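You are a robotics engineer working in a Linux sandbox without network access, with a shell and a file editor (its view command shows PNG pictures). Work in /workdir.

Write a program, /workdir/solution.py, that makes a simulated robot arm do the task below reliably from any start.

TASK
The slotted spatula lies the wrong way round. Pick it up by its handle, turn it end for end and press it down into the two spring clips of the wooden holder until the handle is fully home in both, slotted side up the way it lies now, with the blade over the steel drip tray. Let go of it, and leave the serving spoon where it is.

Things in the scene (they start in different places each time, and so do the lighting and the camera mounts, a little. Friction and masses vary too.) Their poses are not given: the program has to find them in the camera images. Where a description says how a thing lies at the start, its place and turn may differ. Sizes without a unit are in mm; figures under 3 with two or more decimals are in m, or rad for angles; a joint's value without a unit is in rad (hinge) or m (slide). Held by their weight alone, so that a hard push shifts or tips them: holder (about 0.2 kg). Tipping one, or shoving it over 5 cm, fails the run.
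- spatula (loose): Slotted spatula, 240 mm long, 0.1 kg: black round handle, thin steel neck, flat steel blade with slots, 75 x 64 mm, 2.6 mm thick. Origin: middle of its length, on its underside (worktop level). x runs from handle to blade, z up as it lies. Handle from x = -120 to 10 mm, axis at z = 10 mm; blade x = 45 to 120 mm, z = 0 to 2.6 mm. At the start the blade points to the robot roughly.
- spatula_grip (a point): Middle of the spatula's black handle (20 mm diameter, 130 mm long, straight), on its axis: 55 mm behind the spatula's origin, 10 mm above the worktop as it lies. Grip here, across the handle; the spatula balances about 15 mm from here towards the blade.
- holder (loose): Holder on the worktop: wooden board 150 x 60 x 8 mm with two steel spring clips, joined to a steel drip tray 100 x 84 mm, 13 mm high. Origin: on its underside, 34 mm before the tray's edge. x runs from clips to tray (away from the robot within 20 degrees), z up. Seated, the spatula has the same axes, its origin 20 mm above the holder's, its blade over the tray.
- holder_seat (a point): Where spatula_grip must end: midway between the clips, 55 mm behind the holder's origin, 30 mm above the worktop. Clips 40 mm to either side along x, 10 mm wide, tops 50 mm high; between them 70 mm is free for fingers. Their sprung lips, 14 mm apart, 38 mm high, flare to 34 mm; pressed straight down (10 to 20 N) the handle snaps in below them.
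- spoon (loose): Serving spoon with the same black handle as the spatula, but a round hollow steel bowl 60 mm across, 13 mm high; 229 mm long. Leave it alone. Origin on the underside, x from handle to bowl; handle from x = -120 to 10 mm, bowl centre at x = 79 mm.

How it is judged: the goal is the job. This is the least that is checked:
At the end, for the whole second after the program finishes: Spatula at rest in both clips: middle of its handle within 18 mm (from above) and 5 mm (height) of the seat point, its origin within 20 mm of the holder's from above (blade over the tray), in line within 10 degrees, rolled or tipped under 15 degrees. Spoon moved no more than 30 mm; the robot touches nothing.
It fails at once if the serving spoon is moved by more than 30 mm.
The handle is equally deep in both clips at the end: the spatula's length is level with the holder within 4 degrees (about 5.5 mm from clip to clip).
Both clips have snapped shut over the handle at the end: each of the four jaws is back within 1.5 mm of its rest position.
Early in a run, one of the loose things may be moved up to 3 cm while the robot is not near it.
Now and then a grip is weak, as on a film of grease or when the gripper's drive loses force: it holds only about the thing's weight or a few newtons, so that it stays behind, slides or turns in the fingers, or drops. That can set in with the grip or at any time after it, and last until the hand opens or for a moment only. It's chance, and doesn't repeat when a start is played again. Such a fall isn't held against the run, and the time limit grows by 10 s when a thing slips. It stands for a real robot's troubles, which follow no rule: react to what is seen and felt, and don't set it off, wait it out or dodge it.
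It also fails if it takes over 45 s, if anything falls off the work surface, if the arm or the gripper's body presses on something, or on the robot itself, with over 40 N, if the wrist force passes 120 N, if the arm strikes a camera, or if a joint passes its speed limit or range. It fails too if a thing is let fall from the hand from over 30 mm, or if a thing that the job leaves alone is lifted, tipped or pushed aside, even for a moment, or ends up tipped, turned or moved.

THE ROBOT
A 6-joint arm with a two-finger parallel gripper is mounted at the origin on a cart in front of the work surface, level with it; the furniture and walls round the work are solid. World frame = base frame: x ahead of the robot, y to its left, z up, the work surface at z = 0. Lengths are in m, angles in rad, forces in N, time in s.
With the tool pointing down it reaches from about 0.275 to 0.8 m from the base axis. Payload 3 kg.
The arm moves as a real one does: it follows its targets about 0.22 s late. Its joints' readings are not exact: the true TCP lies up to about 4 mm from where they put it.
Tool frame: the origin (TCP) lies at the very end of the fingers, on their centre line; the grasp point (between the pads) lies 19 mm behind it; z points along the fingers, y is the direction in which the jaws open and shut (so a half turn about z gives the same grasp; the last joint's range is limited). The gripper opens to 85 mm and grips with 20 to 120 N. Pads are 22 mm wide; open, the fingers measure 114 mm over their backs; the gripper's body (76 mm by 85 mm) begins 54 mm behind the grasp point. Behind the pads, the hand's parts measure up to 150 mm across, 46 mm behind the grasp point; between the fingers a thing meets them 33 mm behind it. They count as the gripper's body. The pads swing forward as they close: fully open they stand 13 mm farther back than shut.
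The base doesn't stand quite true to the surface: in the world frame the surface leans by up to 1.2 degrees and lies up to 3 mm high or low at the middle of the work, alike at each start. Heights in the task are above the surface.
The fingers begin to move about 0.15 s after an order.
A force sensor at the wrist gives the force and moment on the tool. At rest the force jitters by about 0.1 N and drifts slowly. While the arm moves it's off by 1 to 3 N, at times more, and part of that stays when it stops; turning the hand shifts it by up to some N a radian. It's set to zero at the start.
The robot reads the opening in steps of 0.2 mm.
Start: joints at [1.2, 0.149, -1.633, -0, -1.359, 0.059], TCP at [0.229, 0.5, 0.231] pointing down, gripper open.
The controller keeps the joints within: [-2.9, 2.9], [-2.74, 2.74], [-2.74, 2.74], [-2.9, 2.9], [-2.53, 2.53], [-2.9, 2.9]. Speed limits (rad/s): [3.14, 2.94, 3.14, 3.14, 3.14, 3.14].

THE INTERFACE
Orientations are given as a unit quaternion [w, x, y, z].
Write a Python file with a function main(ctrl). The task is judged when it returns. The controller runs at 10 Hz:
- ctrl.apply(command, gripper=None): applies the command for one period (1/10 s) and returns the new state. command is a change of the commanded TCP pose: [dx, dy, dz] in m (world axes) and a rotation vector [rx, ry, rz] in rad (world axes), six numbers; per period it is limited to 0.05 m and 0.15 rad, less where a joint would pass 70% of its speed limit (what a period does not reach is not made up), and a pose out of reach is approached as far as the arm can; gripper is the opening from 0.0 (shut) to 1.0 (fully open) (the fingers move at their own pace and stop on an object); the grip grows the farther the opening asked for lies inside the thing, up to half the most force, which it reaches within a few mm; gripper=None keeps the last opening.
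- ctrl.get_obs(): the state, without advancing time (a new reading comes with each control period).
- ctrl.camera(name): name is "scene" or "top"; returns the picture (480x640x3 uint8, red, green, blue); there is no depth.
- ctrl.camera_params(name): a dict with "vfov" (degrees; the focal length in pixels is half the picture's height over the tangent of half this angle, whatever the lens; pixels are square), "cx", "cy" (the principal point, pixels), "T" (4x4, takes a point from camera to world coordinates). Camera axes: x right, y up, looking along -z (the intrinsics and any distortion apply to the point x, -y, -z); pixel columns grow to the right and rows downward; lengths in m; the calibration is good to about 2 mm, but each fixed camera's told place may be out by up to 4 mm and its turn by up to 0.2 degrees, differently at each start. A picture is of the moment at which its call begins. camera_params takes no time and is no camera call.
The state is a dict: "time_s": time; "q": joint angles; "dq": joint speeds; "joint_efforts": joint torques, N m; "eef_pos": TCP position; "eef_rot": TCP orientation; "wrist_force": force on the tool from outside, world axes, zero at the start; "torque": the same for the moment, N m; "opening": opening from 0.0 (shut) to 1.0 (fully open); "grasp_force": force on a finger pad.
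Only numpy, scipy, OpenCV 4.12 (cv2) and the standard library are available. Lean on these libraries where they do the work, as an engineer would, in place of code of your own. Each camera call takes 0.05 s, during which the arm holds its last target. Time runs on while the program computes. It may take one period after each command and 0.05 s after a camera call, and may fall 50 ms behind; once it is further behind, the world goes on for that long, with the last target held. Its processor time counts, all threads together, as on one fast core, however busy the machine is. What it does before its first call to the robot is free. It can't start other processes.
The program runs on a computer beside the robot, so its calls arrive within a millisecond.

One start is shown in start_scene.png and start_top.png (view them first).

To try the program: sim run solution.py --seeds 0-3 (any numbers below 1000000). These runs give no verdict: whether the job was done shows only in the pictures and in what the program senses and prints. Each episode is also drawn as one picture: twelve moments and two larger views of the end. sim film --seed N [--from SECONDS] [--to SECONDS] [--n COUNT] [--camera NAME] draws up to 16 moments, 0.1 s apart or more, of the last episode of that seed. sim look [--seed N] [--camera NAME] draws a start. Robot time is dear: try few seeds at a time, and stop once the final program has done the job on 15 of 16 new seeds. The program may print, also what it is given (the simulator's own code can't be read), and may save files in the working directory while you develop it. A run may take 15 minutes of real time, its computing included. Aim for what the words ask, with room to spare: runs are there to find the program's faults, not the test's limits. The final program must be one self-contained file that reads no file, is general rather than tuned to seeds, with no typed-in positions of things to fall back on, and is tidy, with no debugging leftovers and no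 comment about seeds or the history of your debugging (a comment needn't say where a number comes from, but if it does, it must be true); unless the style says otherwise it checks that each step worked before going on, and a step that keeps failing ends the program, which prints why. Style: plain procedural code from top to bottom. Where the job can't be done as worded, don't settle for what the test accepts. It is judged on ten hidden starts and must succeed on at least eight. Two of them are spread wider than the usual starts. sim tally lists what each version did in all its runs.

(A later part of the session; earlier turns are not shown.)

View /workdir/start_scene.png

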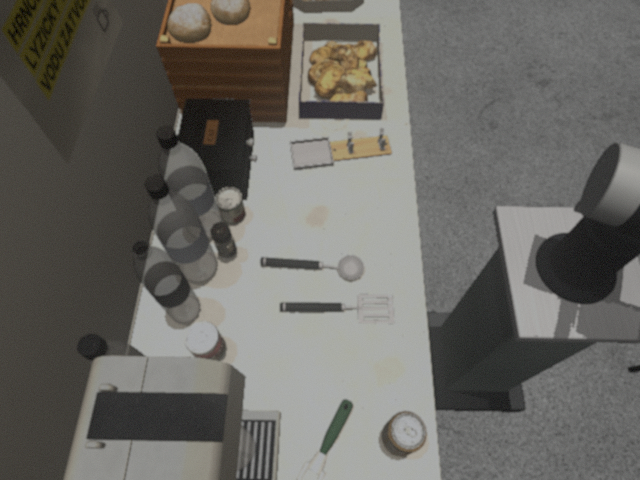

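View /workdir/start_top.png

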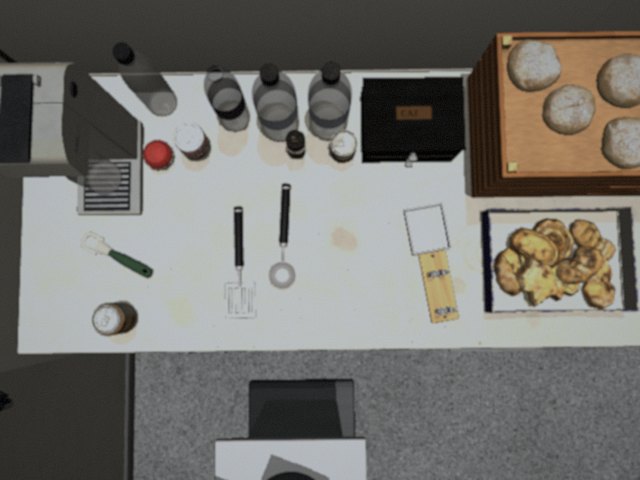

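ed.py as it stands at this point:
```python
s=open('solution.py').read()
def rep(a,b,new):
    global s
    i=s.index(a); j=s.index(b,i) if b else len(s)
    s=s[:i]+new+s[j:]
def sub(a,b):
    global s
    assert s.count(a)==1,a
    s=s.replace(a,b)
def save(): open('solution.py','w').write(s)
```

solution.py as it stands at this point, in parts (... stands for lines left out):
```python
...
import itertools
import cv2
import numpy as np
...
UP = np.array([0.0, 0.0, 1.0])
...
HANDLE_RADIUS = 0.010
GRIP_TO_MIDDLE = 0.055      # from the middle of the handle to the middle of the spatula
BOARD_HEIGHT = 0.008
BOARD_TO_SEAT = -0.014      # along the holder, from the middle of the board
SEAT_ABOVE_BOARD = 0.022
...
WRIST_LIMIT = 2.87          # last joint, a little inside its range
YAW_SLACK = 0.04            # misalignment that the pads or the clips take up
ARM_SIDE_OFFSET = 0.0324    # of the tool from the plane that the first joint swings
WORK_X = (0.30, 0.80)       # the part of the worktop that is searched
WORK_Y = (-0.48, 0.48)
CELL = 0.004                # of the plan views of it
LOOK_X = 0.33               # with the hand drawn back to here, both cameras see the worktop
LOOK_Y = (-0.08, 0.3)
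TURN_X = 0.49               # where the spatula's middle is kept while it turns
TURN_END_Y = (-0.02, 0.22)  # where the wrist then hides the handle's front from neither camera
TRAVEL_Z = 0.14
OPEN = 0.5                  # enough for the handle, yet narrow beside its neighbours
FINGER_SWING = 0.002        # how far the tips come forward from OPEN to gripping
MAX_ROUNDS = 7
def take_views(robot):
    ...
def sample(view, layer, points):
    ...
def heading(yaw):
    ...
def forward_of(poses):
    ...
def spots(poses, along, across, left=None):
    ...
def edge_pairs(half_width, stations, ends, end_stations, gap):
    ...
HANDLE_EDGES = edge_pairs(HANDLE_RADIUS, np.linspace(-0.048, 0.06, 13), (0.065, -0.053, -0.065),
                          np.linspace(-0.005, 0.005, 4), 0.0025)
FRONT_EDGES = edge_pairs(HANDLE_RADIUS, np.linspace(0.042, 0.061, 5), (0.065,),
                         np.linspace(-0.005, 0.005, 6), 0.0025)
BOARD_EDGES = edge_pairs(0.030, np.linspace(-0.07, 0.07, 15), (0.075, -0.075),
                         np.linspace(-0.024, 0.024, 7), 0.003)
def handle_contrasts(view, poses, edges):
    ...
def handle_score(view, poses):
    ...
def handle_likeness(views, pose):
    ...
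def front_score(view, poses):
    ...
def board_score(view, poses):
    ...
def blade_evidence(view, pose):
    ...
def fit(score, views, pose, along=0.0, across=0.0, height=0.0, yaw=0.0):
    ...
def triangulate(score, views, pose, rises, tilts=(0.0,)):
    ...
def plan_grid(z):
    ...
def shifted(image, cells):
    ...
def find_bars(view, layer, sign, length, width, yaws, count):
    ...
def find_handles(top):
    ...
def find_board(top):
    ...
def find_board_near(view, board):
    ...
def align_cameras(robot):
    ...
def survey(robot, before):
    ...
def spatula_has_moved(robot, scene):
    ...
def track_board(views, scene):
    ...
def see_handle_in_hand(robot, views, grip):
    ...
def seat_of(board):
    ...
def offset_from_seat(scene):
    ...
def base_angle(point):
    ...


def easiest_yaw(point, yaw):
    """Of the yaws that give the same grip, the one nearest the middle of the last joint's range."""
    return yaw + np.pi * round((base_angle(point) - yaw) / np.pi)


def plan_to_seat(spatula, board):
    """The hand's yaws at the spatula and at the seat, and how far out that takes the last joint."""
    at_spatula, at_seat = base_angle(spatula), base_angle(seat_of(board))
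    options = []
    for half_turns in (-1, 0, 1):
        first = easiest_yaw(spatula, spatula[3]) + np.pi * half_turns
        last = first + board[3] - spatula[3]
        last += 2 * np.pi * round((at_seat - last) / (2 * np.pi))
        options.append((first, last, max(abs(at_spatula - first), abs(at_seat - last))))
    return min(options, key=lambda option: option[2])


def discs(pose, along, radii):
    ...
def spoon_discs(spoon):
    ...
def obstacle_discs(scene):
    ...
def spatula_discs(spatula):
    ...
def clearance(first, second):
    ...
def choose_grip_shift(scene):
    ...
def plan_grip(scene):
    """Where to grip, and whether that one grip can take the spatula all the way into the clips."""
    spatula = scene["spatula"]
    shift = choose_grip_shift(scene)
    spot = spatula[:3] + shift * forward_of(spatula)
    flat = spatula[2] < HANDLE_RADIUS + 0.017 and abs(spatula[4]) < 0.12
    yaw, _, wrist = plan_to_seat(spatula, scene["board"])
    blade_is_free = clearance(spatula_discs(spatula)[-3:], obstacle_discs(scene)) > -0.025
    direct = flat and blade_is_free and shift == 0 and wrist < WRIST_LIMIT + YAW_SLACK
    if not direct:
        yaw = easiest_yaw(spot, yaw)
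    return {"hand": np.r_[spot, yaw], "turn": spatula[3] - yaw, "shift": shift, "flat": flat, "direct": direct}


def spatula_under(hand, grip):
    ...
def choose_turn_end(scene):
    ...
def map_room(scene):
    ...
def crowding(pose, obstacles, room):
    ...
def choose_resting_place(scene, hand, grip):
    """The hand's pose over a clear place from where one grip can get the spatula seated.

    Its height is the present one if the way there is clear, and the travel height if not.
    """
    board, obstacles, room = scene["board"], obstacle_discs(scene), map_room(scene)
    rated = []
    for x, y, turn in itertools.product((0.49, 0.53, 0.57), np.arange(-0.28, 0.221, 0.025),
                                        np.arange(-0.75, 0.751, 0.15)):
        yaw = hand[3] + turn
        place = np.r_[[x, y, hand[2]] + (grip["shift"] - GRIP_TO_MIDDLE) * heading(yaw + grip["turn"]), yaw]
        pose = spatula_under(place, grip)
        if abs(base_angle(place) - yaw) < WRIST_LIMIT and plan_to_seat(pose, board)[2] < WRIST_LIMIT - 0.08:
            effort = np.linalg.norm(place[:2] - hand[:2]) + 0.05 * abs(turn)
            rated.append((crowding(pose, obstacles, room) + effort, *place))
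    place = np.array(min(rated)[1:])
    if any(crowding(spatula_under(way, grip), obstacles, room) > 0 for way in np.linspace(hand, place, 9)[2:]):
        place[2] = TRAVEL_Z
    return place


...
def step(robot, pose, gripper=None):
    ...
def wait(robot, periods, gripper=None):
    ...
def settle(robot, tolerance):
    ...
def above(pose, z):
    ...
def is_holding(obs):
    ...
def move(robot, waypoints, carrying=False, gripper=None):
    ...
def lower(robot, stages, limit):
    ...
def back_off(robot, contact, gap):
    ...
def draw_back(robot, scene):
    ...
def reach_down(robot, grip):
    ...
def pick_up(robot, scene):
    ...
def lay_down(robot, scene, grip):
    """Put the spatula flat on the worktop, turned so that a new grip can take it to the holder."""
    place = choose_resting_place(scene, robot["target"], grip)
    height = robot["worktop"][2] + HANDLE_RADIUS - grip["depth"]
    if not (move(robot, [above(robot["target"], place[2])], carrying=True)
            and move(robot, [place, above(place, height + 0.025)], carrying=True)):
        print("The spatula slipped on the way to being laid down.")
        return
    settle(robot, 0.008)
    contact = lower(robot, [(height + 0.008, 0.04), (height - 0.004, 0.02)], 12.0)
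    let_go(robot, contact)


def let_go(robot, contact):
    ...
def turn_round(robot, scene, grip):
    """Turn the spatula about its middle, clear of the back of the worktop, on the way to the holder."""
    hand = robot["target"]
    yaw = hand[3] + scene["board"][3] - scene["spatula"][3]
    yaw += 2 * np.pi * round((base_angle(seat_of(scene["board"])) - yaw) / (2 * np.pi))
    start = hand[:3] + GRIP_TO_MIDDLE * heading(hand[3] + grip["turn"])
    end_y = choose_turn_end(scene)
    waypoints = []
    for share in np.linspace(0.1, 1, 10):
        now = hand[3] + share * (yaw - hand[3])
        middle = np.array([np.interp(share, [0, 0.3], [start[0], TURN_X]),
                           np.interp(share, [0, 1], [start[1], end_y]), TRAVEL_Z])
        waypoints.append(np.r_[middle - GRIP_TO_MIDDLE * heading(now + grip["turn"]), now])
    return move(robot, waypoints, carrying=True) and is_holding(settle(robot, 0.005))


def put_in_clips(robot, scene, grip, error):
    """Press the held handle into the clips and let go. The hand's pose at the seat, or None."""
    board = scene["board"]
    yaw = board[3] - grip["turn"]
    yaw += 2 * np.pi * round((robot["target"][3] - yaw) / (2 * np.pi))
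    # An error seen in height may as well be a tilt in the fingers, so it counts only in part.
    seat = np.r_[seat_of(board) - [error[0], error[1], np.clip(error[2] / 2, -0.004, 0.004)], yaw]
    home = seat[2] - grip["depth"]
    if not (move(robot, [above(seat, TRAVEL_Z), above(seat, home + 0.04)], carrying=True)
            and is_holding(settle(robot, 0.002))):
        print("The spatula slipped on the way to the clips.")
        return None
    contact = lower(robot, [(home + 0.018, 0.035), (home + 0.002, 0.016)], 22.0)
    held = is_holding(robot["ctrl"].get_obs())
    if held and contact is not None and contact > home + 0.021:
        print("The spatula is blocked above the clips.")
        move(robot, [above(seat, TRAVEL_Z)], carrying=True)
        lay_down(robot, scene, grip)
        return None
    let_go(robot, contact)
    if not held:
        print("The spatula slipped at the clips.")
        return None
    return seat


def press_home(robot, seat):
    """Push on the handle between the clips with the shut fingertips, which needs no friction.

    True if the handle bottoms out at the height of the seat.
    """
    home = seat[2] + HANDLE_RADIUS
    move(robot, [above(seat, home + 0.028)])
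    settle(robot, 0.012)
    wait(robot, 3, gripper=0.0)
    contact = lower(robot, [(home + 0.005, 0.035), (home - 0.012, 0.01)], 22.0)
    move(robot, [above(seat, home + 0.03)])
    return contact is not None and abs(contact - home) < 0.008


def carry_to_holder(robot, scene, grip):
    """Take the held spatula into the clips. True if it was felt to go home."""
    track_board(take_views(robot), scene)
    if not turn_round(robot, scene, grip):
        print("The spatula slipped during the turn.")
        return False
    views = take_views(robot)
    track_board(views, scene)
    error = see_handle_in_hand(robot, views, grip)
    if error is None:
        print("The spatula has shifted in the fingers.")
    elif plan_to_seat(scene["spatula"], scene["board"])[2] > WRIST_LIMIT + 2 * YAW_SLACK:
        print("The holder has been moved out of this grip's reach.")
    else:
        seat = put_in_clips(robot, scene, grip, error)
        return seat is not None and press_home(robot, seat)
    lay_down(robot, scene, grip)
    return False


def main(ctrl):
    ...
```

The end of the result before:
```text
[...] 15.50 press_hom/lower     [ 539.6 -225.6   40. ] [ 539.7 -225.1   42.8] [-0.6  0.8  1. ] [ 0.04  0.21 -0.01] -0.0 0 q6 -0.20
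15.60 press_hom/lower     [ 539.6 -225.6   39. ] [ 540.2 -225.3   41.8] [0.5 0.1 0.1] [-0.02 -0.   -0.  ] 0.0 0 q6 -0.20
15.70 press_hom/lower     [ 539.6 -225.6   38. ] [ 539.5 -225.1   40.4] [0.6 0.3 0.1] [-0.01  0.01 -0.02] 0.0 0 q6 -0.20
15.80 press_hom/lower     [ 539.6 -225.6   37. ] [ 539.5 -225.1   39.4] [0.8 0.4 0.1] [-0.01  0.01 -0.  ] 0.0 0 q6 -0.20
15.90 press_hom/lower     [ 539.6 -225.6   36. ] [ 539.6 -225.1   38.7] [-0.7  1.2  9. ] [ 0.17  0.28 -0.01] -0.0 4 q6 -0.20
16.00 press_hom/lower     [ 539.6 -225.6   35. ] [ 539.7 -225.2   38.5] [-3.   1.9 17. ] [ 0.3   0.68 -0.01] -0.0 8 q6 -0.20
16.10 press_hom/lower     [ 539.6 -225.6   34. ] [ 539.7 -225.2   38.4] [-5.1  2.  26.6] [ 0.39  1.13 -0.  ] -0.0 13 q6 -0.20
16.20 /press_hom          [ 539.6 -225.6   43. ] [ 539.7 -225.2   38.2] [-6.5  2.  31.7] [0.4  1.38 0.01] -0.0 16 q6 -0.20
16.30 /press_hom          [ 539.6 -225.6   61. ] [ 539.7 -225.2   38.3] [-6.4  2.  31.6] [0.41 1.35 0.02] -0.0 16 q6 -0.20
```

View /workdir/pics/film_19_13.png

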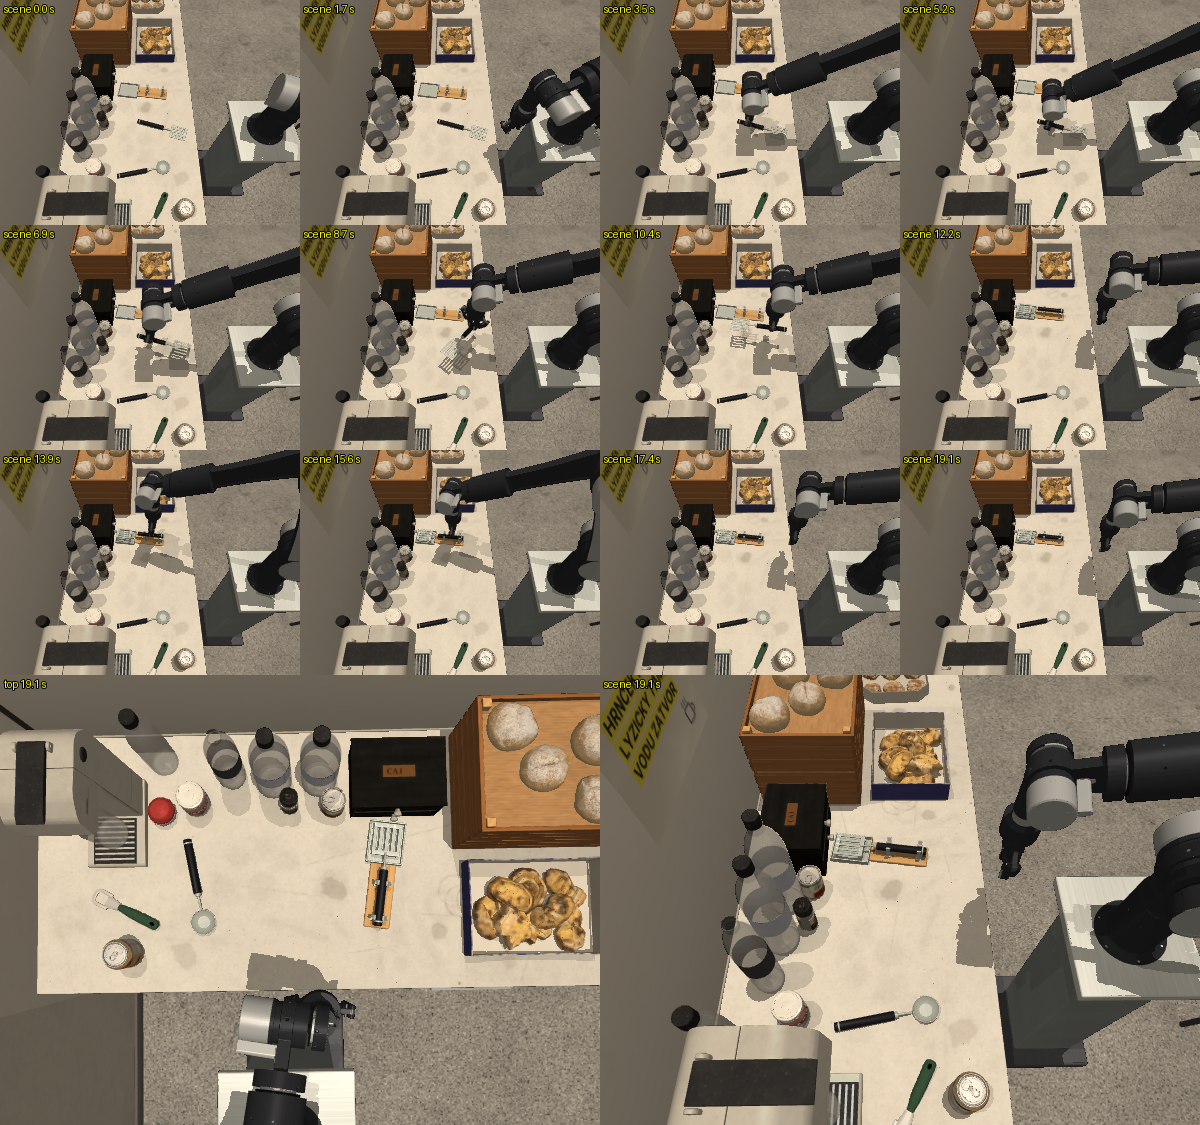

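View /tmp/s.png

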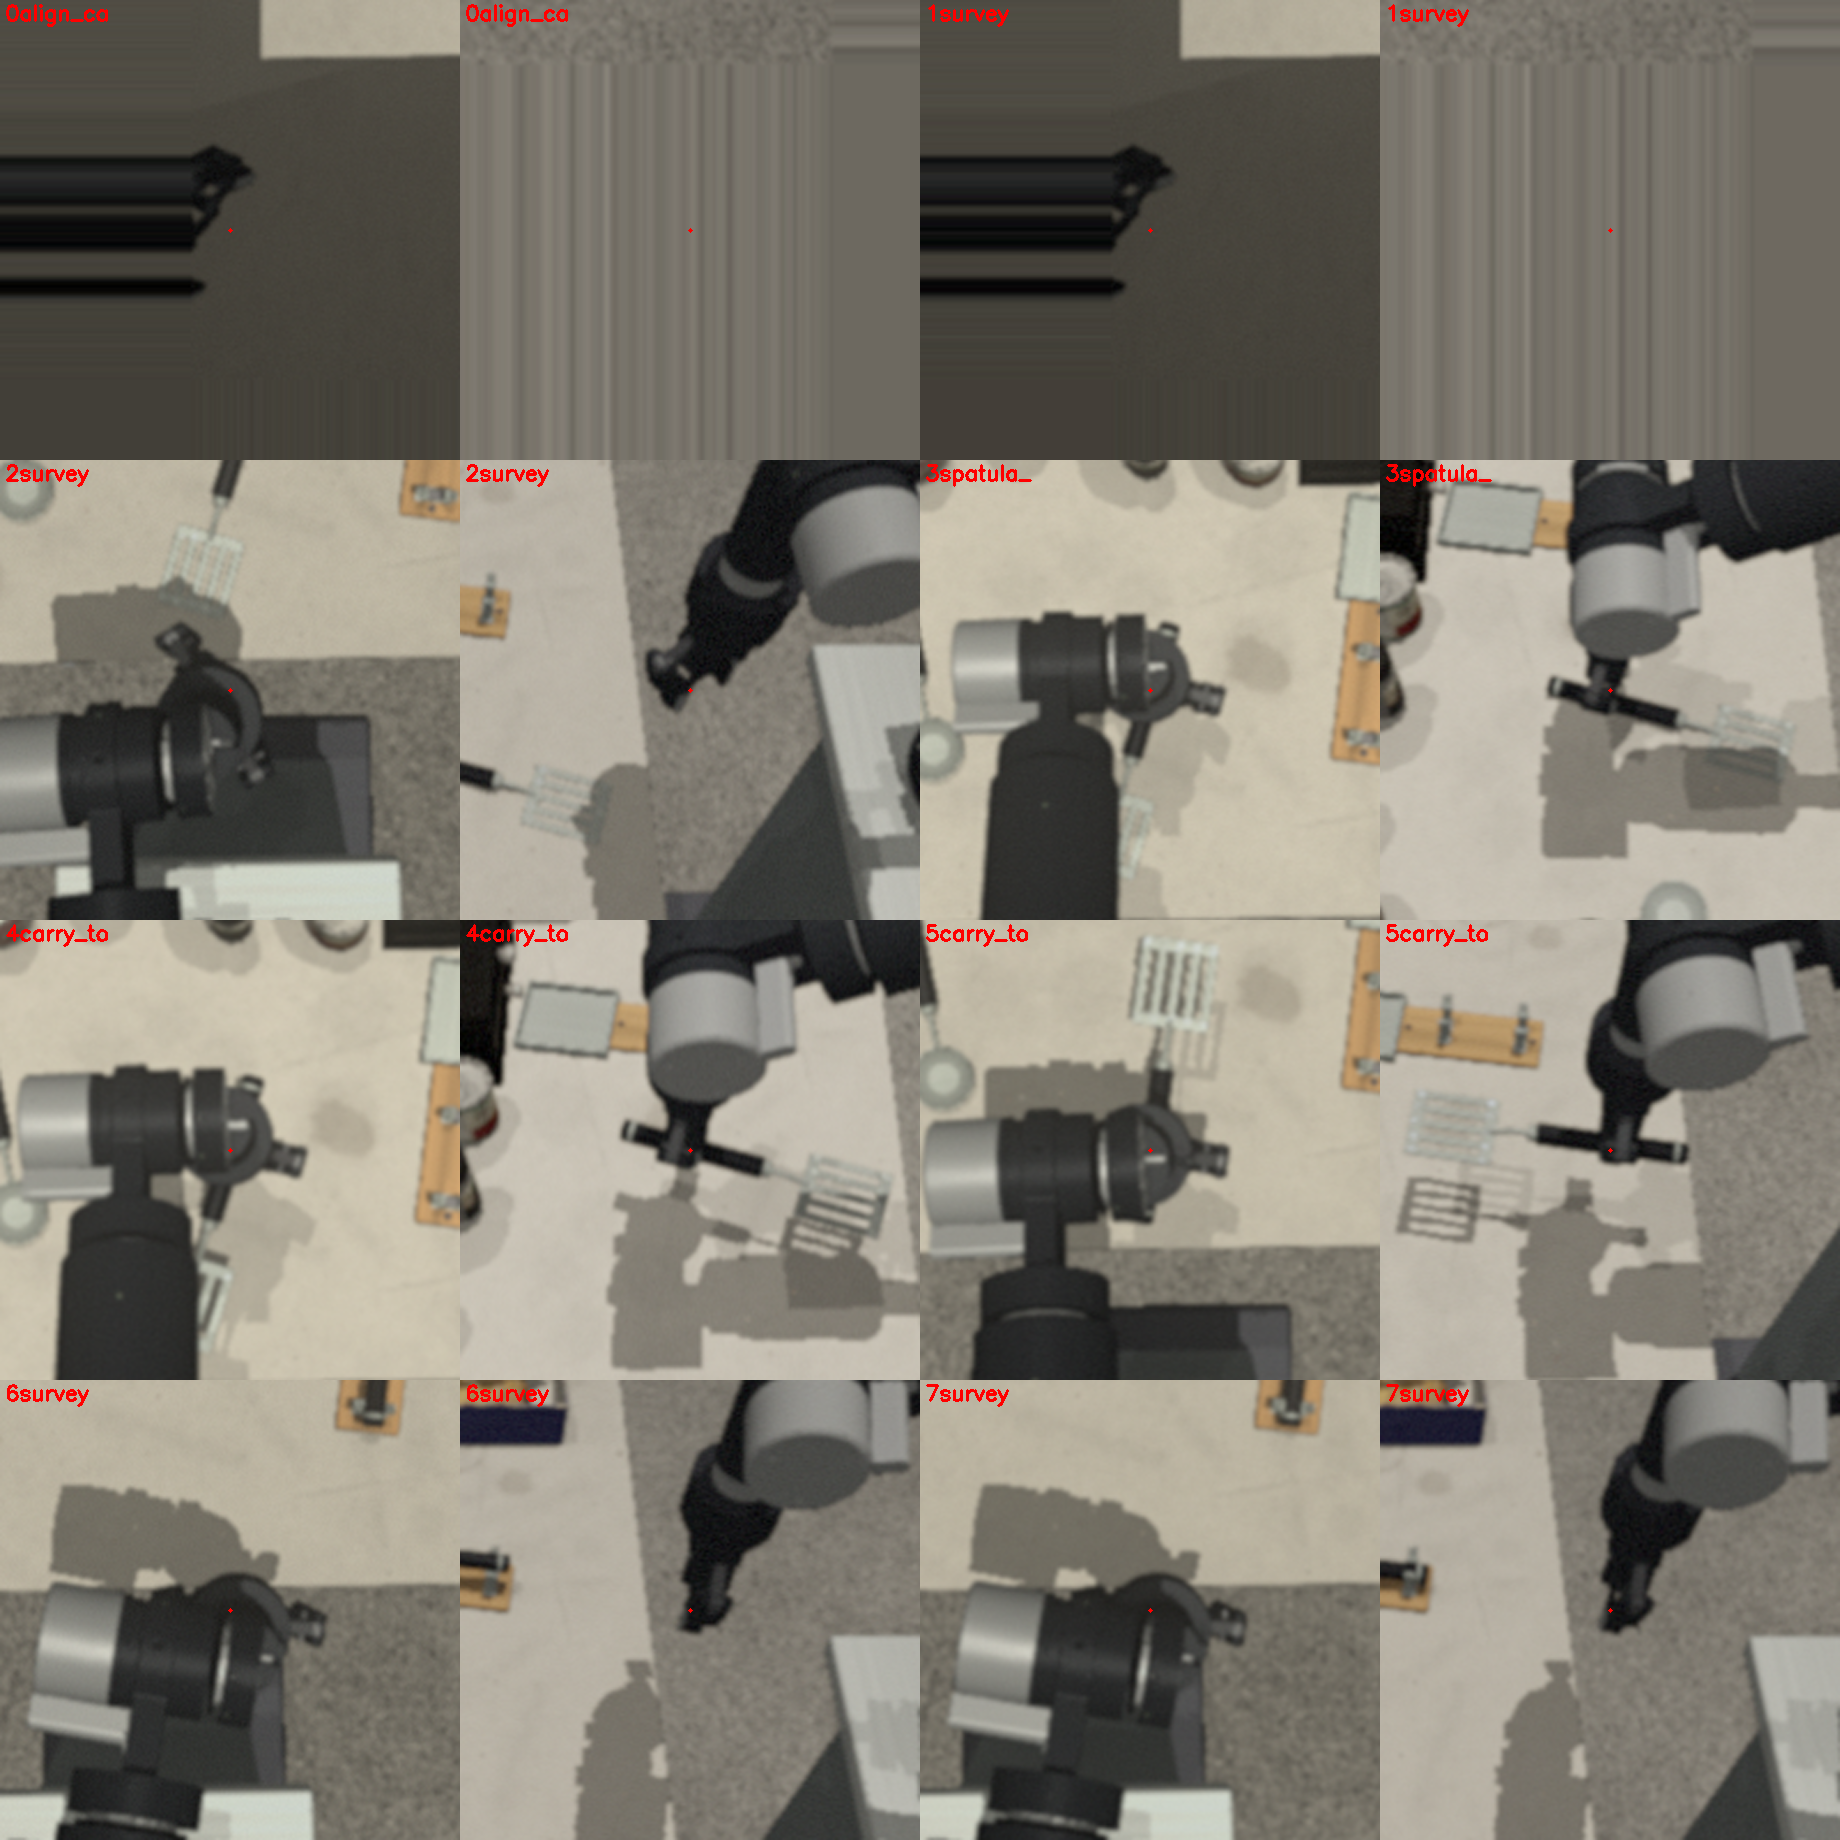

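```bash
cd /workdir; python3 - <<'E'
from ed import *
sub("[(height + 0.008, 0.04), (height - 0.004, 0.02)], 12.0)","[(height + 0.009, 0.04), (height, 0.012)], 12.0)")
sub("(home - 0.012, 0.01)], 22.0)","(home - 0.014, 0.01)], 22.0)")
sub("contact is not None and abs(contact - home) < 0.008","contact is not None and contact < home + 0.008")
sub('''    yaw = hand[3] + scene["board"][3] - scene["spatula"][3]
    yaw += 2 * np.pi * round((base_angle(seat_of(scene["board"])) - yaw) / (2 * np.pi))
''','''    yaw = yaw_at_seat(scene["board"], grip["turn"])
''')
sub('''    yaw = board[3] - grip["turn"]
    yaw += 2 * np.pi * round((robot["target"][3] - yaw) / (2 * np.pi))
''','''    yaw = yaw_at_seat(board, grip["turn"])
''')
sub('''        last = first + board[3] - spatula[3]
        last += 2 * np.pi * round((at_seat - last) / (2 * np.pi))
        options.append((first, last, max(abs(at_spatula - first), abs(at_seat - last))))
    return min(options, key=lambda option: option[2])''','''        last = yaw_at_seat(board, spatula[3] - first)
        options.append((first, max(abs(at_spatula - first), abs(at_seat - last))))
    return min(options, key=lambda option: option[1])''')
sub('''def plan_to_seat(spatula, board):
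    """The hand's yaws at the spatula and at the seat, and how far out that takes the last joint."""''','''def yaw_at_seat(board, turn):
    """The hand's yaw that lines up with the holder a spatula whose yaw is the hand's plus turn."""
    yaw = board[3] - turn
    return yaw + 2 * np.pi * round((base_angle(seat_of(board)) - yaw) / (2 * np.pi))


def plan_to_seat(spatula, board):
    """The best yaw to grip with, and how far out the last joint must go, there or at the seat."""''')
sub("yaw, _, wrist = plan_to_seat","yaw, wrist = plan_to_seat")
sub("plan_to_seat(pose, board)[2]","plan_to_seat(pose, board)[1]")
sub('''    elif plan_to_seat(scene["spatula"], scene["board"])[2] > WRIST_LIMIT + 2 * YAW_SLACK:''','''    elif abs(wrist) > WRIST_LIMIT + 2 * YAW_SLACK:''')
sub('''    if error is None:
''','''    wrist = base_angle(seat_of(scene["board"])) - yaw_at_seat(scene["board"], grip["turn"])
    if error is None:
''')
save()
E
python3 - <<'E'
import pickle,numpy as np
d=pickle.load(open('/workdir/set.pkl','rb'))[100]
def ray(n,u,v):
    p=d[n][1];T=p['T'];f=240/np.tan(np.radians(p['vfov'])/2);r=T[:3,:3]@[(u-p['cx'])/f,-(v-p['cy'])/f,-1];return T[:3,3],r/np.linalg.norm(r)
def tri(a,b):
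    A=np.zeros((3,3));B=np.zeros(3)
    for o,r in(ray('top',*a),ray('scene',*b)):M=np.eye(3)-np.outer(r,r);A+=M;B+=M@o
    return np.linalg.solve(A,B).round(3)
print('machine',tri((70,168),(228,383)),'can',tri((111,298),(396,459)),'mill',tri((302,131),(218,247)))
E
python3 -m pyflakes solution.py; awk 'length>115' solution.py; sed -n '/^# -* moving/,$p' solution.py
```

```text
machine [0.651 0.32  0.441] can [0.434 0.377 0.103] mill [ 0.774 -0.022  0.08 ]
# ---------------------------------------------------------------- moving

def step(robot, pose, gripper=None):
    """Make a pose the hand's target for one period, keeping the last joint within its range."""
    pose = np.array(pose)
    pose[3] = np.clip(pose[3], base_angle(pose) - WRIST_LIMIT, base_angle(pose) + WRIST_LIMIT)
    change = pose - robot["target"]
    robot["target"] = pose
    return robot["ctrl"].apply([*change[:3], 0, 0, change[3]], gripper)


def wait(robot, periods, gripper=None):
    for _ in range(periods):
        obs = step(robot, robot["target"], gripper)
    return obs


def settle(robot, tolerance):
    """Wait until the hand has caught up with its target."""
    for _ in range(12):
        obs = wait(robot, 1)
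        if np.linalg.norm(obs["eef_pos"] - robot["target"][:3]) < tolerance and abs(obs["dq"]).max() < 0.05:
            break
    return obs


def above(pose, z):
    return np.array([pose[0], pose[1], z, pose[3]])


def is_holding(obs):
    return 0.012 < obs["opening"] * 0.085 < 0.026


def move(robot, waypoints, carrying=False, gripper=None):
    """Go through hand poses on one smooth ramp. False, at once, if what is carried gets lost."""
    path = np.array([robot["target"], *waypoints])
    legs = np.diff(path, axis=0)
    swing = np.diff([base_angle(pose) for pose in path])
    periods = np.max([np.linalg.norm(legs[:, :3], axis=1) / (0.03 if carrying else 0.045),
                      abs(legs[:, 3]) / 0.145, abs(swing) / 0.11, abs(swing - legs[:, 3]) / 0.19], axis=0)
    marks = np.r_[0, np.cumsum(periods + 1e-6)]
    count = int(np.ceil(marks[-1])) + 2
    pace = np.minimum(np.minimum(np.arange(count) + 1, count - np.arange(count)), 3)
    for mark in np.cumsum(pace) / pace.sum() * marks[-1]:
        obs = step(robot, [np.interp(mark, marks, column) for column in path.T], gripper)
        if carrying and not is_holding(obs):
            return False
    return True


def lower(robot, stages, limit):
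    """Go down through (height, speed) stages. The height at which the force met the limit, or None."""
    rest = robot["ctrl"].get_obs()["wrist_force"][2]
    heights = [robot["target"][2]]
    for floor, speed in stages:
        while heights[-1] > floor:
            heights.append(max(heights[-1] - speed * 0.1, floor))
    for z in heights[1:] + heights[-1:] * 3:
        obs = step(robot, above(robot["target"], z))
        if obs["wrist_force"][2] - rest > limit:
            return obs["eef_pos"][2]
    return None


def back_off(robot, contact, gap):
    """Rise a small gap from a contact. The joints stick, so the target first leads by more."""
    for _ in range(8):
        if step(robot, above(robot["target"], contact + gap + 0.004))["eef_pos"][2] > contact + 0.0005:
            break
    step(robot, above(robot["target"], contact + gap))


def draw_back(robot, scene):
    """Rise and pull the hand out of the cameras' way, turning it on the way towards the next grip."""
    hand = robot["target"]
    aim = hand if scene is None else plan_grip(scene)["hand"]
    yaw = hand[3] + np.clip(aim[3] - hand[3], -1.0, 1.0)
    height = TRAVEL_Z + 0.02
    move(robot, [above(hand, max(hand[2], height)), [LOOK_X, np.clip(aim[1], *LOOK_Y), height, yaw]],
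         gripper=OPEN)
    wait(robot, 2)


# ---------------------------------------------------------------- the steps of the job

def reach_down(robot, grip):
    """Lower the open fingers either side of the handle. False if they land on something."""
    handle_z = grip["hand"][2]
    if not grip["flat"]:
        stages = [(handle_z - 0.012, 0.025)]
    elif np.linalg.norm(grip["hand"][:2] - robot["worktop"][:2]) < 0.07:
        stages = [(robot["worktop"][2] + 0.007, 0.04), (robot["worktop"][2] + 0.0015, 0.02)]
    else:  # the handle is thin, so the fingertips feel for the worktop
        stages = [(handle_z, 0.04), (handle_z - 0.028, 0.014)]
    contact = lower(robot, stages, 5.0)
    if contact is None:
        return True
    if contact > handle_z - 0.001:
        return False
    back_off(robot, contact, FINGER_SWING + 0.002)
    if grip["flat"]:
        robot["worktop"] = np.r_[grip["hand"][:2], contact + FINGER_SWING]
    return True


def pick_up(robot, scene):
    """Grip the handle and lift it. Returns how it is held, or None."""
    grip = plan_grip(scene)
    hand = grip["hand"]
    move(robot, [above(hand, TRAVEL_Z), above(hand, hand[2] + 0.028)], gripper=OPEN)
    settle(robot, 0.004)
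    if spatula_has_moved(robot, scene):
        print("The spatula has been moved.")
        return None
    if not reach_down(robot, grip):
        print("The fingers met something on the way down to the handle.")
        return None

    obs = wait(robot, 5, gripper=0.0)
    if is_holding(obs) and obs["grasp_force"] < 25:
        print("The grip is weak; gripping again.")
        wait(robot, 3, gripper=OPEN)
        obs = wait(robot, 5, gripper=0.0)
    # How far the handle's axis lies behind the fingertips.
    grip["depth"] = HANDLE_RADIUS + (robot["worktop"][2] - obs["eef_pos"][2] if grip["flat"] else 0)
    height = hand[2] + 0.025 if grip["flat"] and not grip["direct"] else TRAVEL_Z
    if not (is_holding(obs) and move(robot, [above(hand, height)], carrying=True)):
        print("The spatula did not come up with the hand.")
        return None
    return grip


def lay_down(robot, scene, grip):
    """Put the spatula flat on the worktop, turned so that a new grip can take it to the holder."""
    place = choose_resting_place(scene, robot["target"], grip)
    height = robot["worktop"][2] + HANDLE_RADIUS - grip["depth"]
    if not (move(robot, [above(robot["target"], place[2])], carrying=True)
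            and move(robot, [place, above(place, height + 0.025)], carrying=True)):
        print("The spatula slipped on the way to being laid down.")
        return
    settle(robot, 0.008)
    contact = lower(robot, [(height + 0.009, 0.04), (height, 0.012)], 12.0)
    let_go(robot, contact)


def let_go(robot, contact):
    """Stop pushing, if there was a contact, and open the fingers."""
    if contact is not None:
        step(robot, above(robot["target"], contact + 0.003))
    wait(robot, 3, gripper=OPEN)


def turn_round(robot, scene, grip):
    """Turn the spatula about its middle, clear of the back of the worktop, on the way to the holder."""
    hand = robot["target"]
    yaw = yaw_at_seat(scene["board"], grip["turn"])
    start = hand[:3] + GRIP_TO_MIDDLE * heading(hand[3] + grip["turn"])
    end_y = choose_turn_end(scene)
    waypoints = []
    for share in np.linspace(0.1, 1, 10):
        now = hand[3] + share * (yaw - hand[3])
        middle = np.array([np.interp(share, [0, 0.3], [start[0], TURN_X]),
                           np.interp(share, [0, 1], [start[1], end_y]), TRAVEL_Z])
        waypoints.append(np.r_[middle - GRIP_TO_MIDDLE * heading(now + grip["turn"]), now])
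    return move(robot, waypoints, carrying=True) and is_holding(settle(robot, 0.005))


def put_in_clips(robot, scene, grip, error):
    """Press the held handle into the clips and let go. The hand's pose at the seat, or None."""
    board = scene["board"]
    yaw = yaw_at_seat(board, grip["turn"])
    # An error seen in height may as well be a tilt in the fingers, so it counts only in part.
    seat = np.r_[seat_of(board) - [error[0], error[1], np.clip(error[2] / 2, -0.004, 0.004)], yaw]
    home = seat[2] - grip["depth"]
    if not (move(robot, [above(seat, TRAVEL_Z), above(seat, home + 0.04)], carrying=True)
            and is_holding(settle(robot, 0.002))):
        print("The spatula slipped on the way to the clips.")
        return None
    contact = lower(robot, [(home + 0.018, 0.035), (home + 0.002, 0.016)], 22.0)
    held = is_holding(robot["ctrl"].get_obs())
    if held and contact is not None and contact > home + 0.021:
        print("The spatula is blocked above the clips.")
        move(robot, [above(seat, TRAVEL_Z)], carrying=True)
        lay_down(robot, scene, grip)
        return None
    let_go(robot, contact)
    if not held:
        print("The spatula slipped at the clips.")
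        return None
    return seat


def press_home(robot, seat):
    """Push on the handle between the clips with the shut fingertips, which needs no friction.

    True if the handle bottoms out at the height of the seat.
    """
    home = seat[2] + HANDLE_RADIUS
    move(robot, [above(seat, home + 0.028)])
    settle(robot, 0.012)
    wait(robot, 3, gripper=0.0)
    contact = lower(robot, [(home + 0.005, 0.035), (home - 0.014, 0.01)], 22.0)
    move(robot, [above(seat, home + 0.03)])
    return contact is not None and contact < home + 0.008


def carry_to_holder(robot, scene, grip):
    """Take the held spatula into the clips. True if it was felt to go home."""
    track_board(take_views(robot), scene)
    if not turn_round(robot, scene, grip):
        print("The spatula slipped during the turn.")
        return False
    views = take_views(robot)
    track_board(views, scene)
    error = see_handle_in_hand(robot, views, grip)
    wrist = base_angle(seat_of(scene["board"])) - yaw_at_seat(scene["board"], grip["turn"])
    if error is None:
        print("The spatula has shifted in the fingers.")
    elif abs(wrist) > WRIST_LIMIT + 2 * YAW_SLACK:
        print("The holder has been moved out of this grip's reach.")
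    else:
        seat = put_in_clips(robot, scene, grip, error)
        return seat is not None and press_home(robot, seat)
    lay_down(robot, scene, grip)
    return False


def main(ctrl):
    obs = ctrl.get_obs()
    robot = {"ctrl": ctrl,
             "target": np.r_[obs["eef_pos"], obs["q"][0] - obs["q"][5]],
             "camera_shifts": np.zeros((2, 3)),
             "worktop": np.zeros(3)}  # the point of the worktop last touched
    align_cameras(robot)
    scene = survey(robot, None)
    felt_home = False

    for _ in range(MAX_ROUNDS):
        draw_back(robot, scene)
        seen = survey(robot, scene)
        if seen is None:
            print("The spatula, the spoon and the holder are not all to be seen.")
            continue
        scene = seen
        along, across, up, turn = offset_from_seat(scene)
        in_clips = abs(along) < 0.03 and abs(across) < 0.01 and abs(turn) < 0.2

        # A handle that has snapped in is never gripped again: that would lift the holder.
        if felt_home and not in_clips:
            print("Stopping: the handle was felt to go home, but isn't seen in the clips.")
            return
        if felt_home and abs(scene["spatula"][4]) < 0.13:
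            print(f"The spatula is home in both clips, {1000 * along:+.0f} mm from the seat along the holder.")
            return
        if in_clips and (felt_home or abs(along) < 0.014 or up < 0.008):
            print("The handle lies in the clips but may not be home; pressing it.")
            seat = seat_of(scene["board"])
            seat = np.r_[seat, easiest_yaw(seat, scene["board"][3])]
            move(robot, [above(seat, TRAVEL_Z)])
            felt_home = press_home(robot, seat)
            continue

        grip = pick_up(robot, scene)
        if grip is None:
            wait(robot, 2, gripper=OPEN)
            continue
        if grip["direct"]:
            felt_home = carry_to_holder(robot, scene, grip)
        else:
            lay_down(robot, scene, grip)
        scene["spatula"] = spatula_under(robot["target"], grip)
    print(f"Giving up: the spatula isn't known to be home after {MAX_ROUNDS} rounds.")
```

```bash
cd /workdir; sim run solution.py --seeds 100-103; sim run solution.py --seeds 104-107
```

```text
seed 100: ran (20.27 s, 0.67 s of it while the program computed)
  peaks (forces smoothed over 0.04 s; joint_speed as a share of its limit): {'wrist_N': 42.42, 'joint_speed': 0.63}
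  printed:
    The spatula is home in both clips, +0 mm from the seat along the holder.
seed 101: ran (23.61 s, 0.71 s of it while the program computed)
  peaks (forces smoothed over 0.04 s; joint_speed as a share of its limit): {'wrist_N': 32.99, 'joint_speed': 0.48}
  printed:
    The spatula has been moved.
    The spatula is home in both clips, +1 mm from the seat along the holder.
seed 102: ran (32.81 s, 0.81 s of it while the program computed)
  peaks (forces smoothed over 0.04 s; joint_speed as a share of its limit): {'wrist_N': 28.75, 'joint_speed': 0.54}
  printed:
    The spatula has been moved.
    The spatula is home in both clips, +1 mm from the seat along the holder.
seed 103: ran (20.58 s, 0.68 s of it while the program computed)
  peaks (forces smoothed over 0.04 s; joint_speed as a share of its limit): {'wrist_N': 29.21, 'joint_speed': 0.45}
  printed:
    The spatula is home in both clips, +1 mm from the seat along the holder.
seed 100 drawn, picture: /workdir/pics/film_24_100.png
seed 101 drawn, picture: /workdir/pics/film_24_101.png
seed 102 drawn, picture: /workdir/pics/film_24_102.png
seed 103 drawn, picture: /workdir/pics/film_24_103.png
4 run
seed 104: ran (20.27 s, 0.57 s of it while the program computed)
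  peaks (forces smoothed over 0.04 s; joint_speed as a share of its limit): {'wrist_N': 30.34, 'joint_speed': 0.53}
  printed:
    The spatula is home in both clips, +1 mm from the seat along the holder.
seed 105: ran (28.57 s, 0.57 s of it while the program computed)
  peaks (forces smoothed over 0.04 s; joint_speed as a share of its limit): {'wrist_N': 41.28, 'joint_speed': 0.5}
  printed:
    The spatula is home in both clips, +2 mm from the seat along the holder.
seed 106: ran (20.52 s, 0.42 s of it while the program computed)
  peaks (forces smoothed over 0.04 s; joint_speed as a share of its limit): {'wrist_N': 39.39, 'joint_speed': 0.48}
  printed:
    The spatula is home in both clips, +0 mm from the seat along the holder.
seed 107: ran (23.77 s, 0.57 s of it while the program computed)
  peaks (forces smoothed over 0.04 s; joint_speed as a share of its limit): {'wrist_N': 38.5, 'joint_speed': 0.51}
  printed:
    The spatula has been moved.
    The spatula is home in both clips, +2 mm from the seat along the holder.
seed 104 drawn, picture: /workdir/pics/film_28_104.png
seed 105 drawn, picture: /workdir/pics/film_28_105.png
seed 106 drawn, picture: /workdir/pics/film_28_106.png
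seed 107 drawn, picture: /workdir/pics/film_28_107.png
4 run
```

```bash
cd /workdir; sim run solution.py --seeds 108-111; sim run solution.py --seeds 112-115; sim tally; python3 - <<'E'
import cv2,glob,numpy as np
ims=[]
for s in range(100,116):
    im=cv2.imread(sorted(glob.glob(f'pics/film_*_{s}.png'))[-1])[675:,:600][130:350,40:520].copy()
    cv2.putText(im,str(s),(5,210),0,.7,(0,0,255),2);ims.append(im)
cv2.imwrite('/tmp/e.png',np.vstack([np.hstack(ims[i:i+4]) for i in range(0,16,4)]))
E
```

View /tmp/e.png

```text
seed 108: ran (30.74 s, 0.84 s of it while the program computed)
  peaks (forces smoothed over 0.04 s; joint_speed as a share of its limit): {'wrist_N': 50.84, 'joint_speed': 0.49}
  printed:
    The spatula has been moved.
    The spatula slipped during the turn.
    The spatula is home in both clips, +1 mm from the seat along the holder.
seed 109: ran (20.52 s, 0.82 s of it while the program computed)
  peaks (forces smoothed over 0.04 s; joint_speed as a share of its limit): {'wrist_N': 39.52, 'joint_speed': 0.61}
  printed:
    The spatula is home in both clips, +2 mm from the seat along the holder.
seed 110: ran (20.16 s, 0.86 s of it while the program computed)
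  peaks (forces smoothed over 0.04 s; joint_speed as a share of its limit): {'wrist_N': 40.4, 'joint_speed': 0.46}
  printed:
    The spatula is home in both clips, -1 mm from the seat along the holder.
seed 111: ran (20.47 s, 0.68 s of it while the program computed)
  peaks (forces smoothed over 0.04 s; joint_speed as a share of its limit): {'wrist_N': 40.78, 'joint_speed': 0.48}
  printed:
    The spatula is home in both clips, +1 mm from the seat along the holder.
seed 108 drawn, picture: /workdir/pics/film_32_108.png
seed 109 drawn, picture: /workdir/pics/film_32_109.png
seed 110 drawn, picture: /workdir/pics/film_32_110.png
seed 111 drawn, picture: /workdir/pics/film_32_111.png
4 run
seed 112: ran (20.1 s, 0.7 s of it while the program computed)
  peaks (forces smoothed over 0.04 s; joint_speed as a share of its limit): {'wrist_N': 37.44, 'joint_speed': 0.49}
  printed:
    The spatula is home in both clips, +0 mm from the seat along the holder.
seed 113: ran (20.48 s, 0.58 s of it while the program computed)
  peaks (forces smoothed over 0.04 s; joint_speed as a share of its limit): {'wrist_N': 33.93, 'joint_speed': 0.51}
  printed:
    The spatula is home in both clips, +3 mm from the seat along the holder.
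seed 114: ran (28.98 s, 0.58 s of it while the program computed)
  peaks (forces smoothed over 0.04 s; joint_speed as a share of its limit): {'wrist_N': 28.04, 'joint_speed': 0.49}
  printed:
    The spatula is home in both clips, +2 mm from the seat along the holder.
seed 115: ran (20.44 s, 0.64 s of it while the program computed)
  peaks (forces smoothed over 0.04 s; joint_speed as a share of its limit): {'wrist_N': 31.42, 'joint_speed': 0.56}
  printed:
    The spatula is home in both clips, +0 mm from the seat along the holder.
seed 112 drawn, picture: /workdir/pics/film_36_112.png
seed 113 drawn, picture: /workdir/pics/film_36_113.png
seed 114 drawn, picture: /workdir/pics/film_36_114.png
seed 115 drawn, picture: /workdir/pics/film_36_115.png
4 run
version 1, cap.py: 4 runs, on seeds 0-3; peak wrist force 0 N, highest fall 0 mm, largest shift of a thing to be left alone 0 mm
version 2, exp.py: 1 runs, on seeds 2; peak wrist force 64 N, highest fall 0 mm, largest shift of a thing to be left alone 0 mm
version 3, dev.py: 2 runs, on seeds 0,2; peak wrist force 59 N, highest fall 2 mm, largest shift of a thing to be left alone 0 mm
version 4, dev.py: 3 runs, on seeds 0-1,30; peak wrist force 50 N, highest fall 0 mm, largest shift of a thing to be left alone 0 mm
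version 5, dev.py: 6 runs, on seeds 3,5-6,11,15,25; peak wrist force 42 N, highest fall 8 mm, largest shift of a thing to be left alone 0 mm
version 6, dev_4.py: 1 runs, on seeds 4; peak wrist force 37 N, highest fall 86 mm, largest shift of a thing to be left alone 0 mm
version 7, dev_18.py: 1 runs, on seeds 18; peak wrist force 41 N, highest fall 95 mm, largest shift of a thing to be left alone 1 mm
version 8, dev_13.py: 1 runs, on seeds 13; peak wrist force 32 N, highest fall 73 mm, largest shift of a thing to be left alone 0 mm
version 9, dev_27.py: 1 runs, on seeds 27; peak wrist force 66 N, highest fall 74 mm, largest shift of a thing to be left alone 0 mm
version 10, solution.py as it stands: 16 runs, on seeds 100-115; peak wrist force 51 N, highest fall 71 mm, largest shift of a thing to be left alone 0 mm
```

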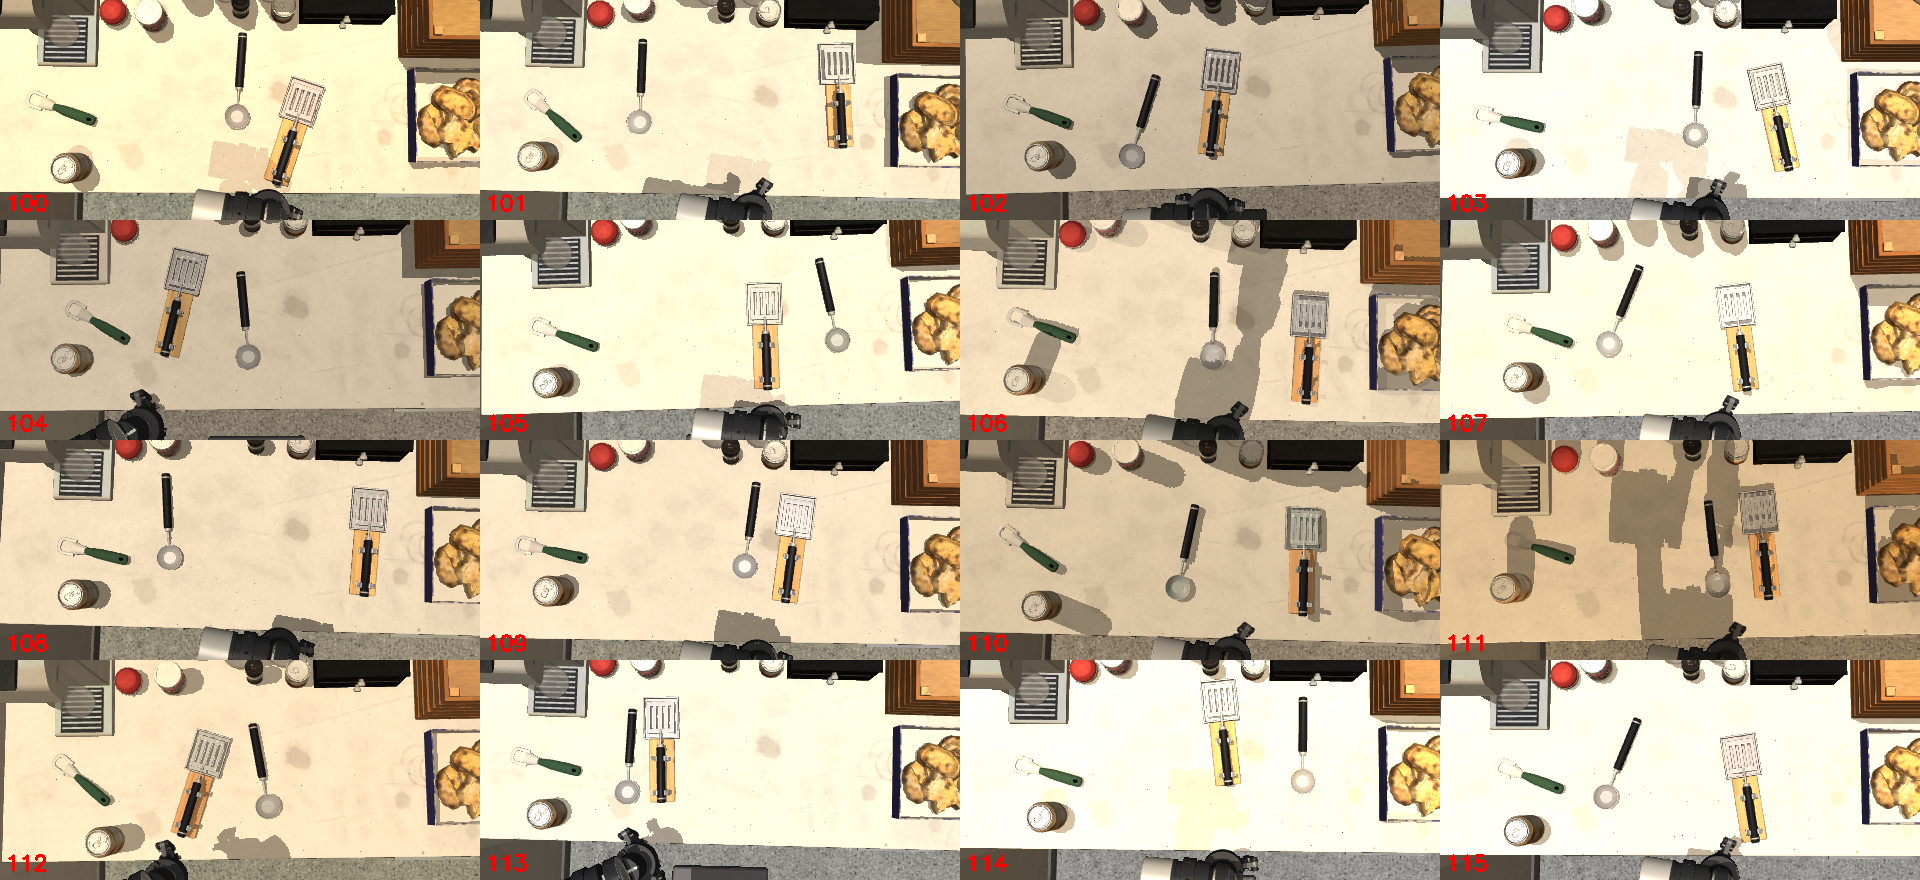

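```bash
cd /workdir; sim film --seed 108 --from 10.2 --to 14.7 --n 16 --camera scene; mkdir -p /tmp/dev && mv cap.py dev*.py exp* hook.py inj.py t*.py v.py reg.py per.py prof.py show*.py lg.py ed.py set.pkl d L logs /tmp/dev/; rm -rf __pycache__; ls; sed -n 1,40p solution.py; grep -n -i "seed\|open(" solution.py
```

```text
picture: /workdir/pics/part_1_108.png
pics
solution.py
start_scene.png
start_top.png
"""Pick up the slotted spatula, turn it end for end and press it into the holder's clips.

A thing's pose is (x, y, z, yaw, pitch): the middle of a handle's axis, or the middle of the
board's top. The hand always points down; its pose is (x, y, z, yaw), the yaw being that of
the tool's x axis, which lies along a gripped handle.
"""
import itertools

import cv2
import numpy as np

cv2.setNumThreads(1)

UP = np.array([0.0, 0.0, 1.0])

# The things
HANDLE_RADIUS = 0.010
GRIP_TO_MIDDLE = 0.055      # from the middle of the handle to the middle of the spatula
BOARD_HEIGHT = 0.008
BOARD_TO_SEAT = -0.014      # along the holder, from the middle of the board
SEAT_ABOVE_BOARD = 0.022

# The robot and its work space
WRIST_LIMIT = 2.87          # last joint, a little inside its range
YAW_SLACK = 0.04            # misalignment that the pads or the clips take up
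ARM_SIDE_OFFSET = 0.0324    # of the tool from the plane that the first joint swings
WORK_X = (0.30, 0.80)       # the part of the worktop that is searched
WORK_Y = (-0.48, 0.48)
CELL = 0.004                # of the plan views of it
LOOK_X = 0.33               # with the hand drawn back to here, both cameras see the worktop
LOOK_Y = (-0.08, 0.3)
TURN_X = 0.49               # where the spatula's middle is kept while it turns
TURN_END_Y = (-0.02, 0.22)  # where the wrist then hides the handle's front from neither camera
TRAVEL_Z = 0.14
OPEN = 0.5                  # enough for the handle, yet narrow beside its neighbours
FINGER_SWING = 0.002        # how far the tips come forward from OPEN to gripping
MAX_ROUNDS = 7


# ---------------------------------------------------------------- seeing
```

View /workdir/pics/part_1_108.png

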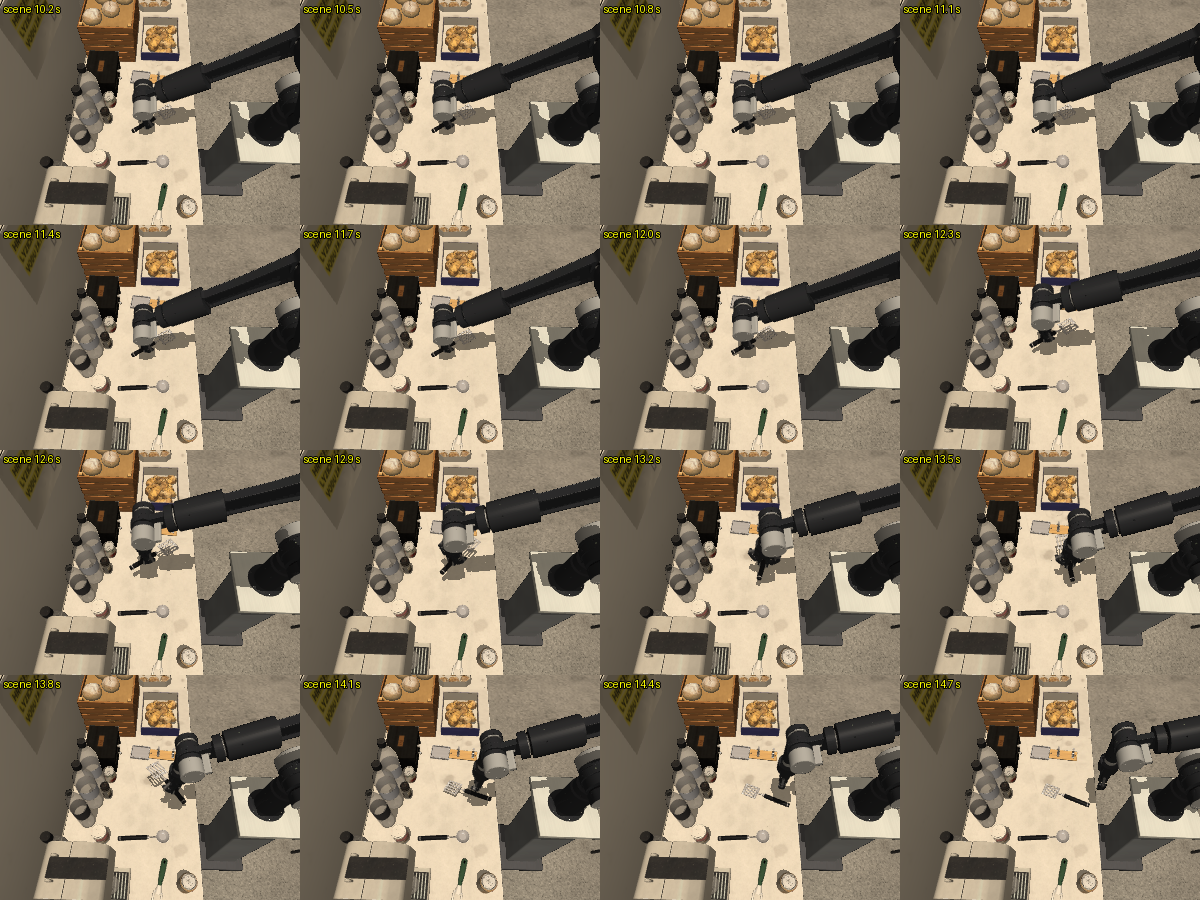

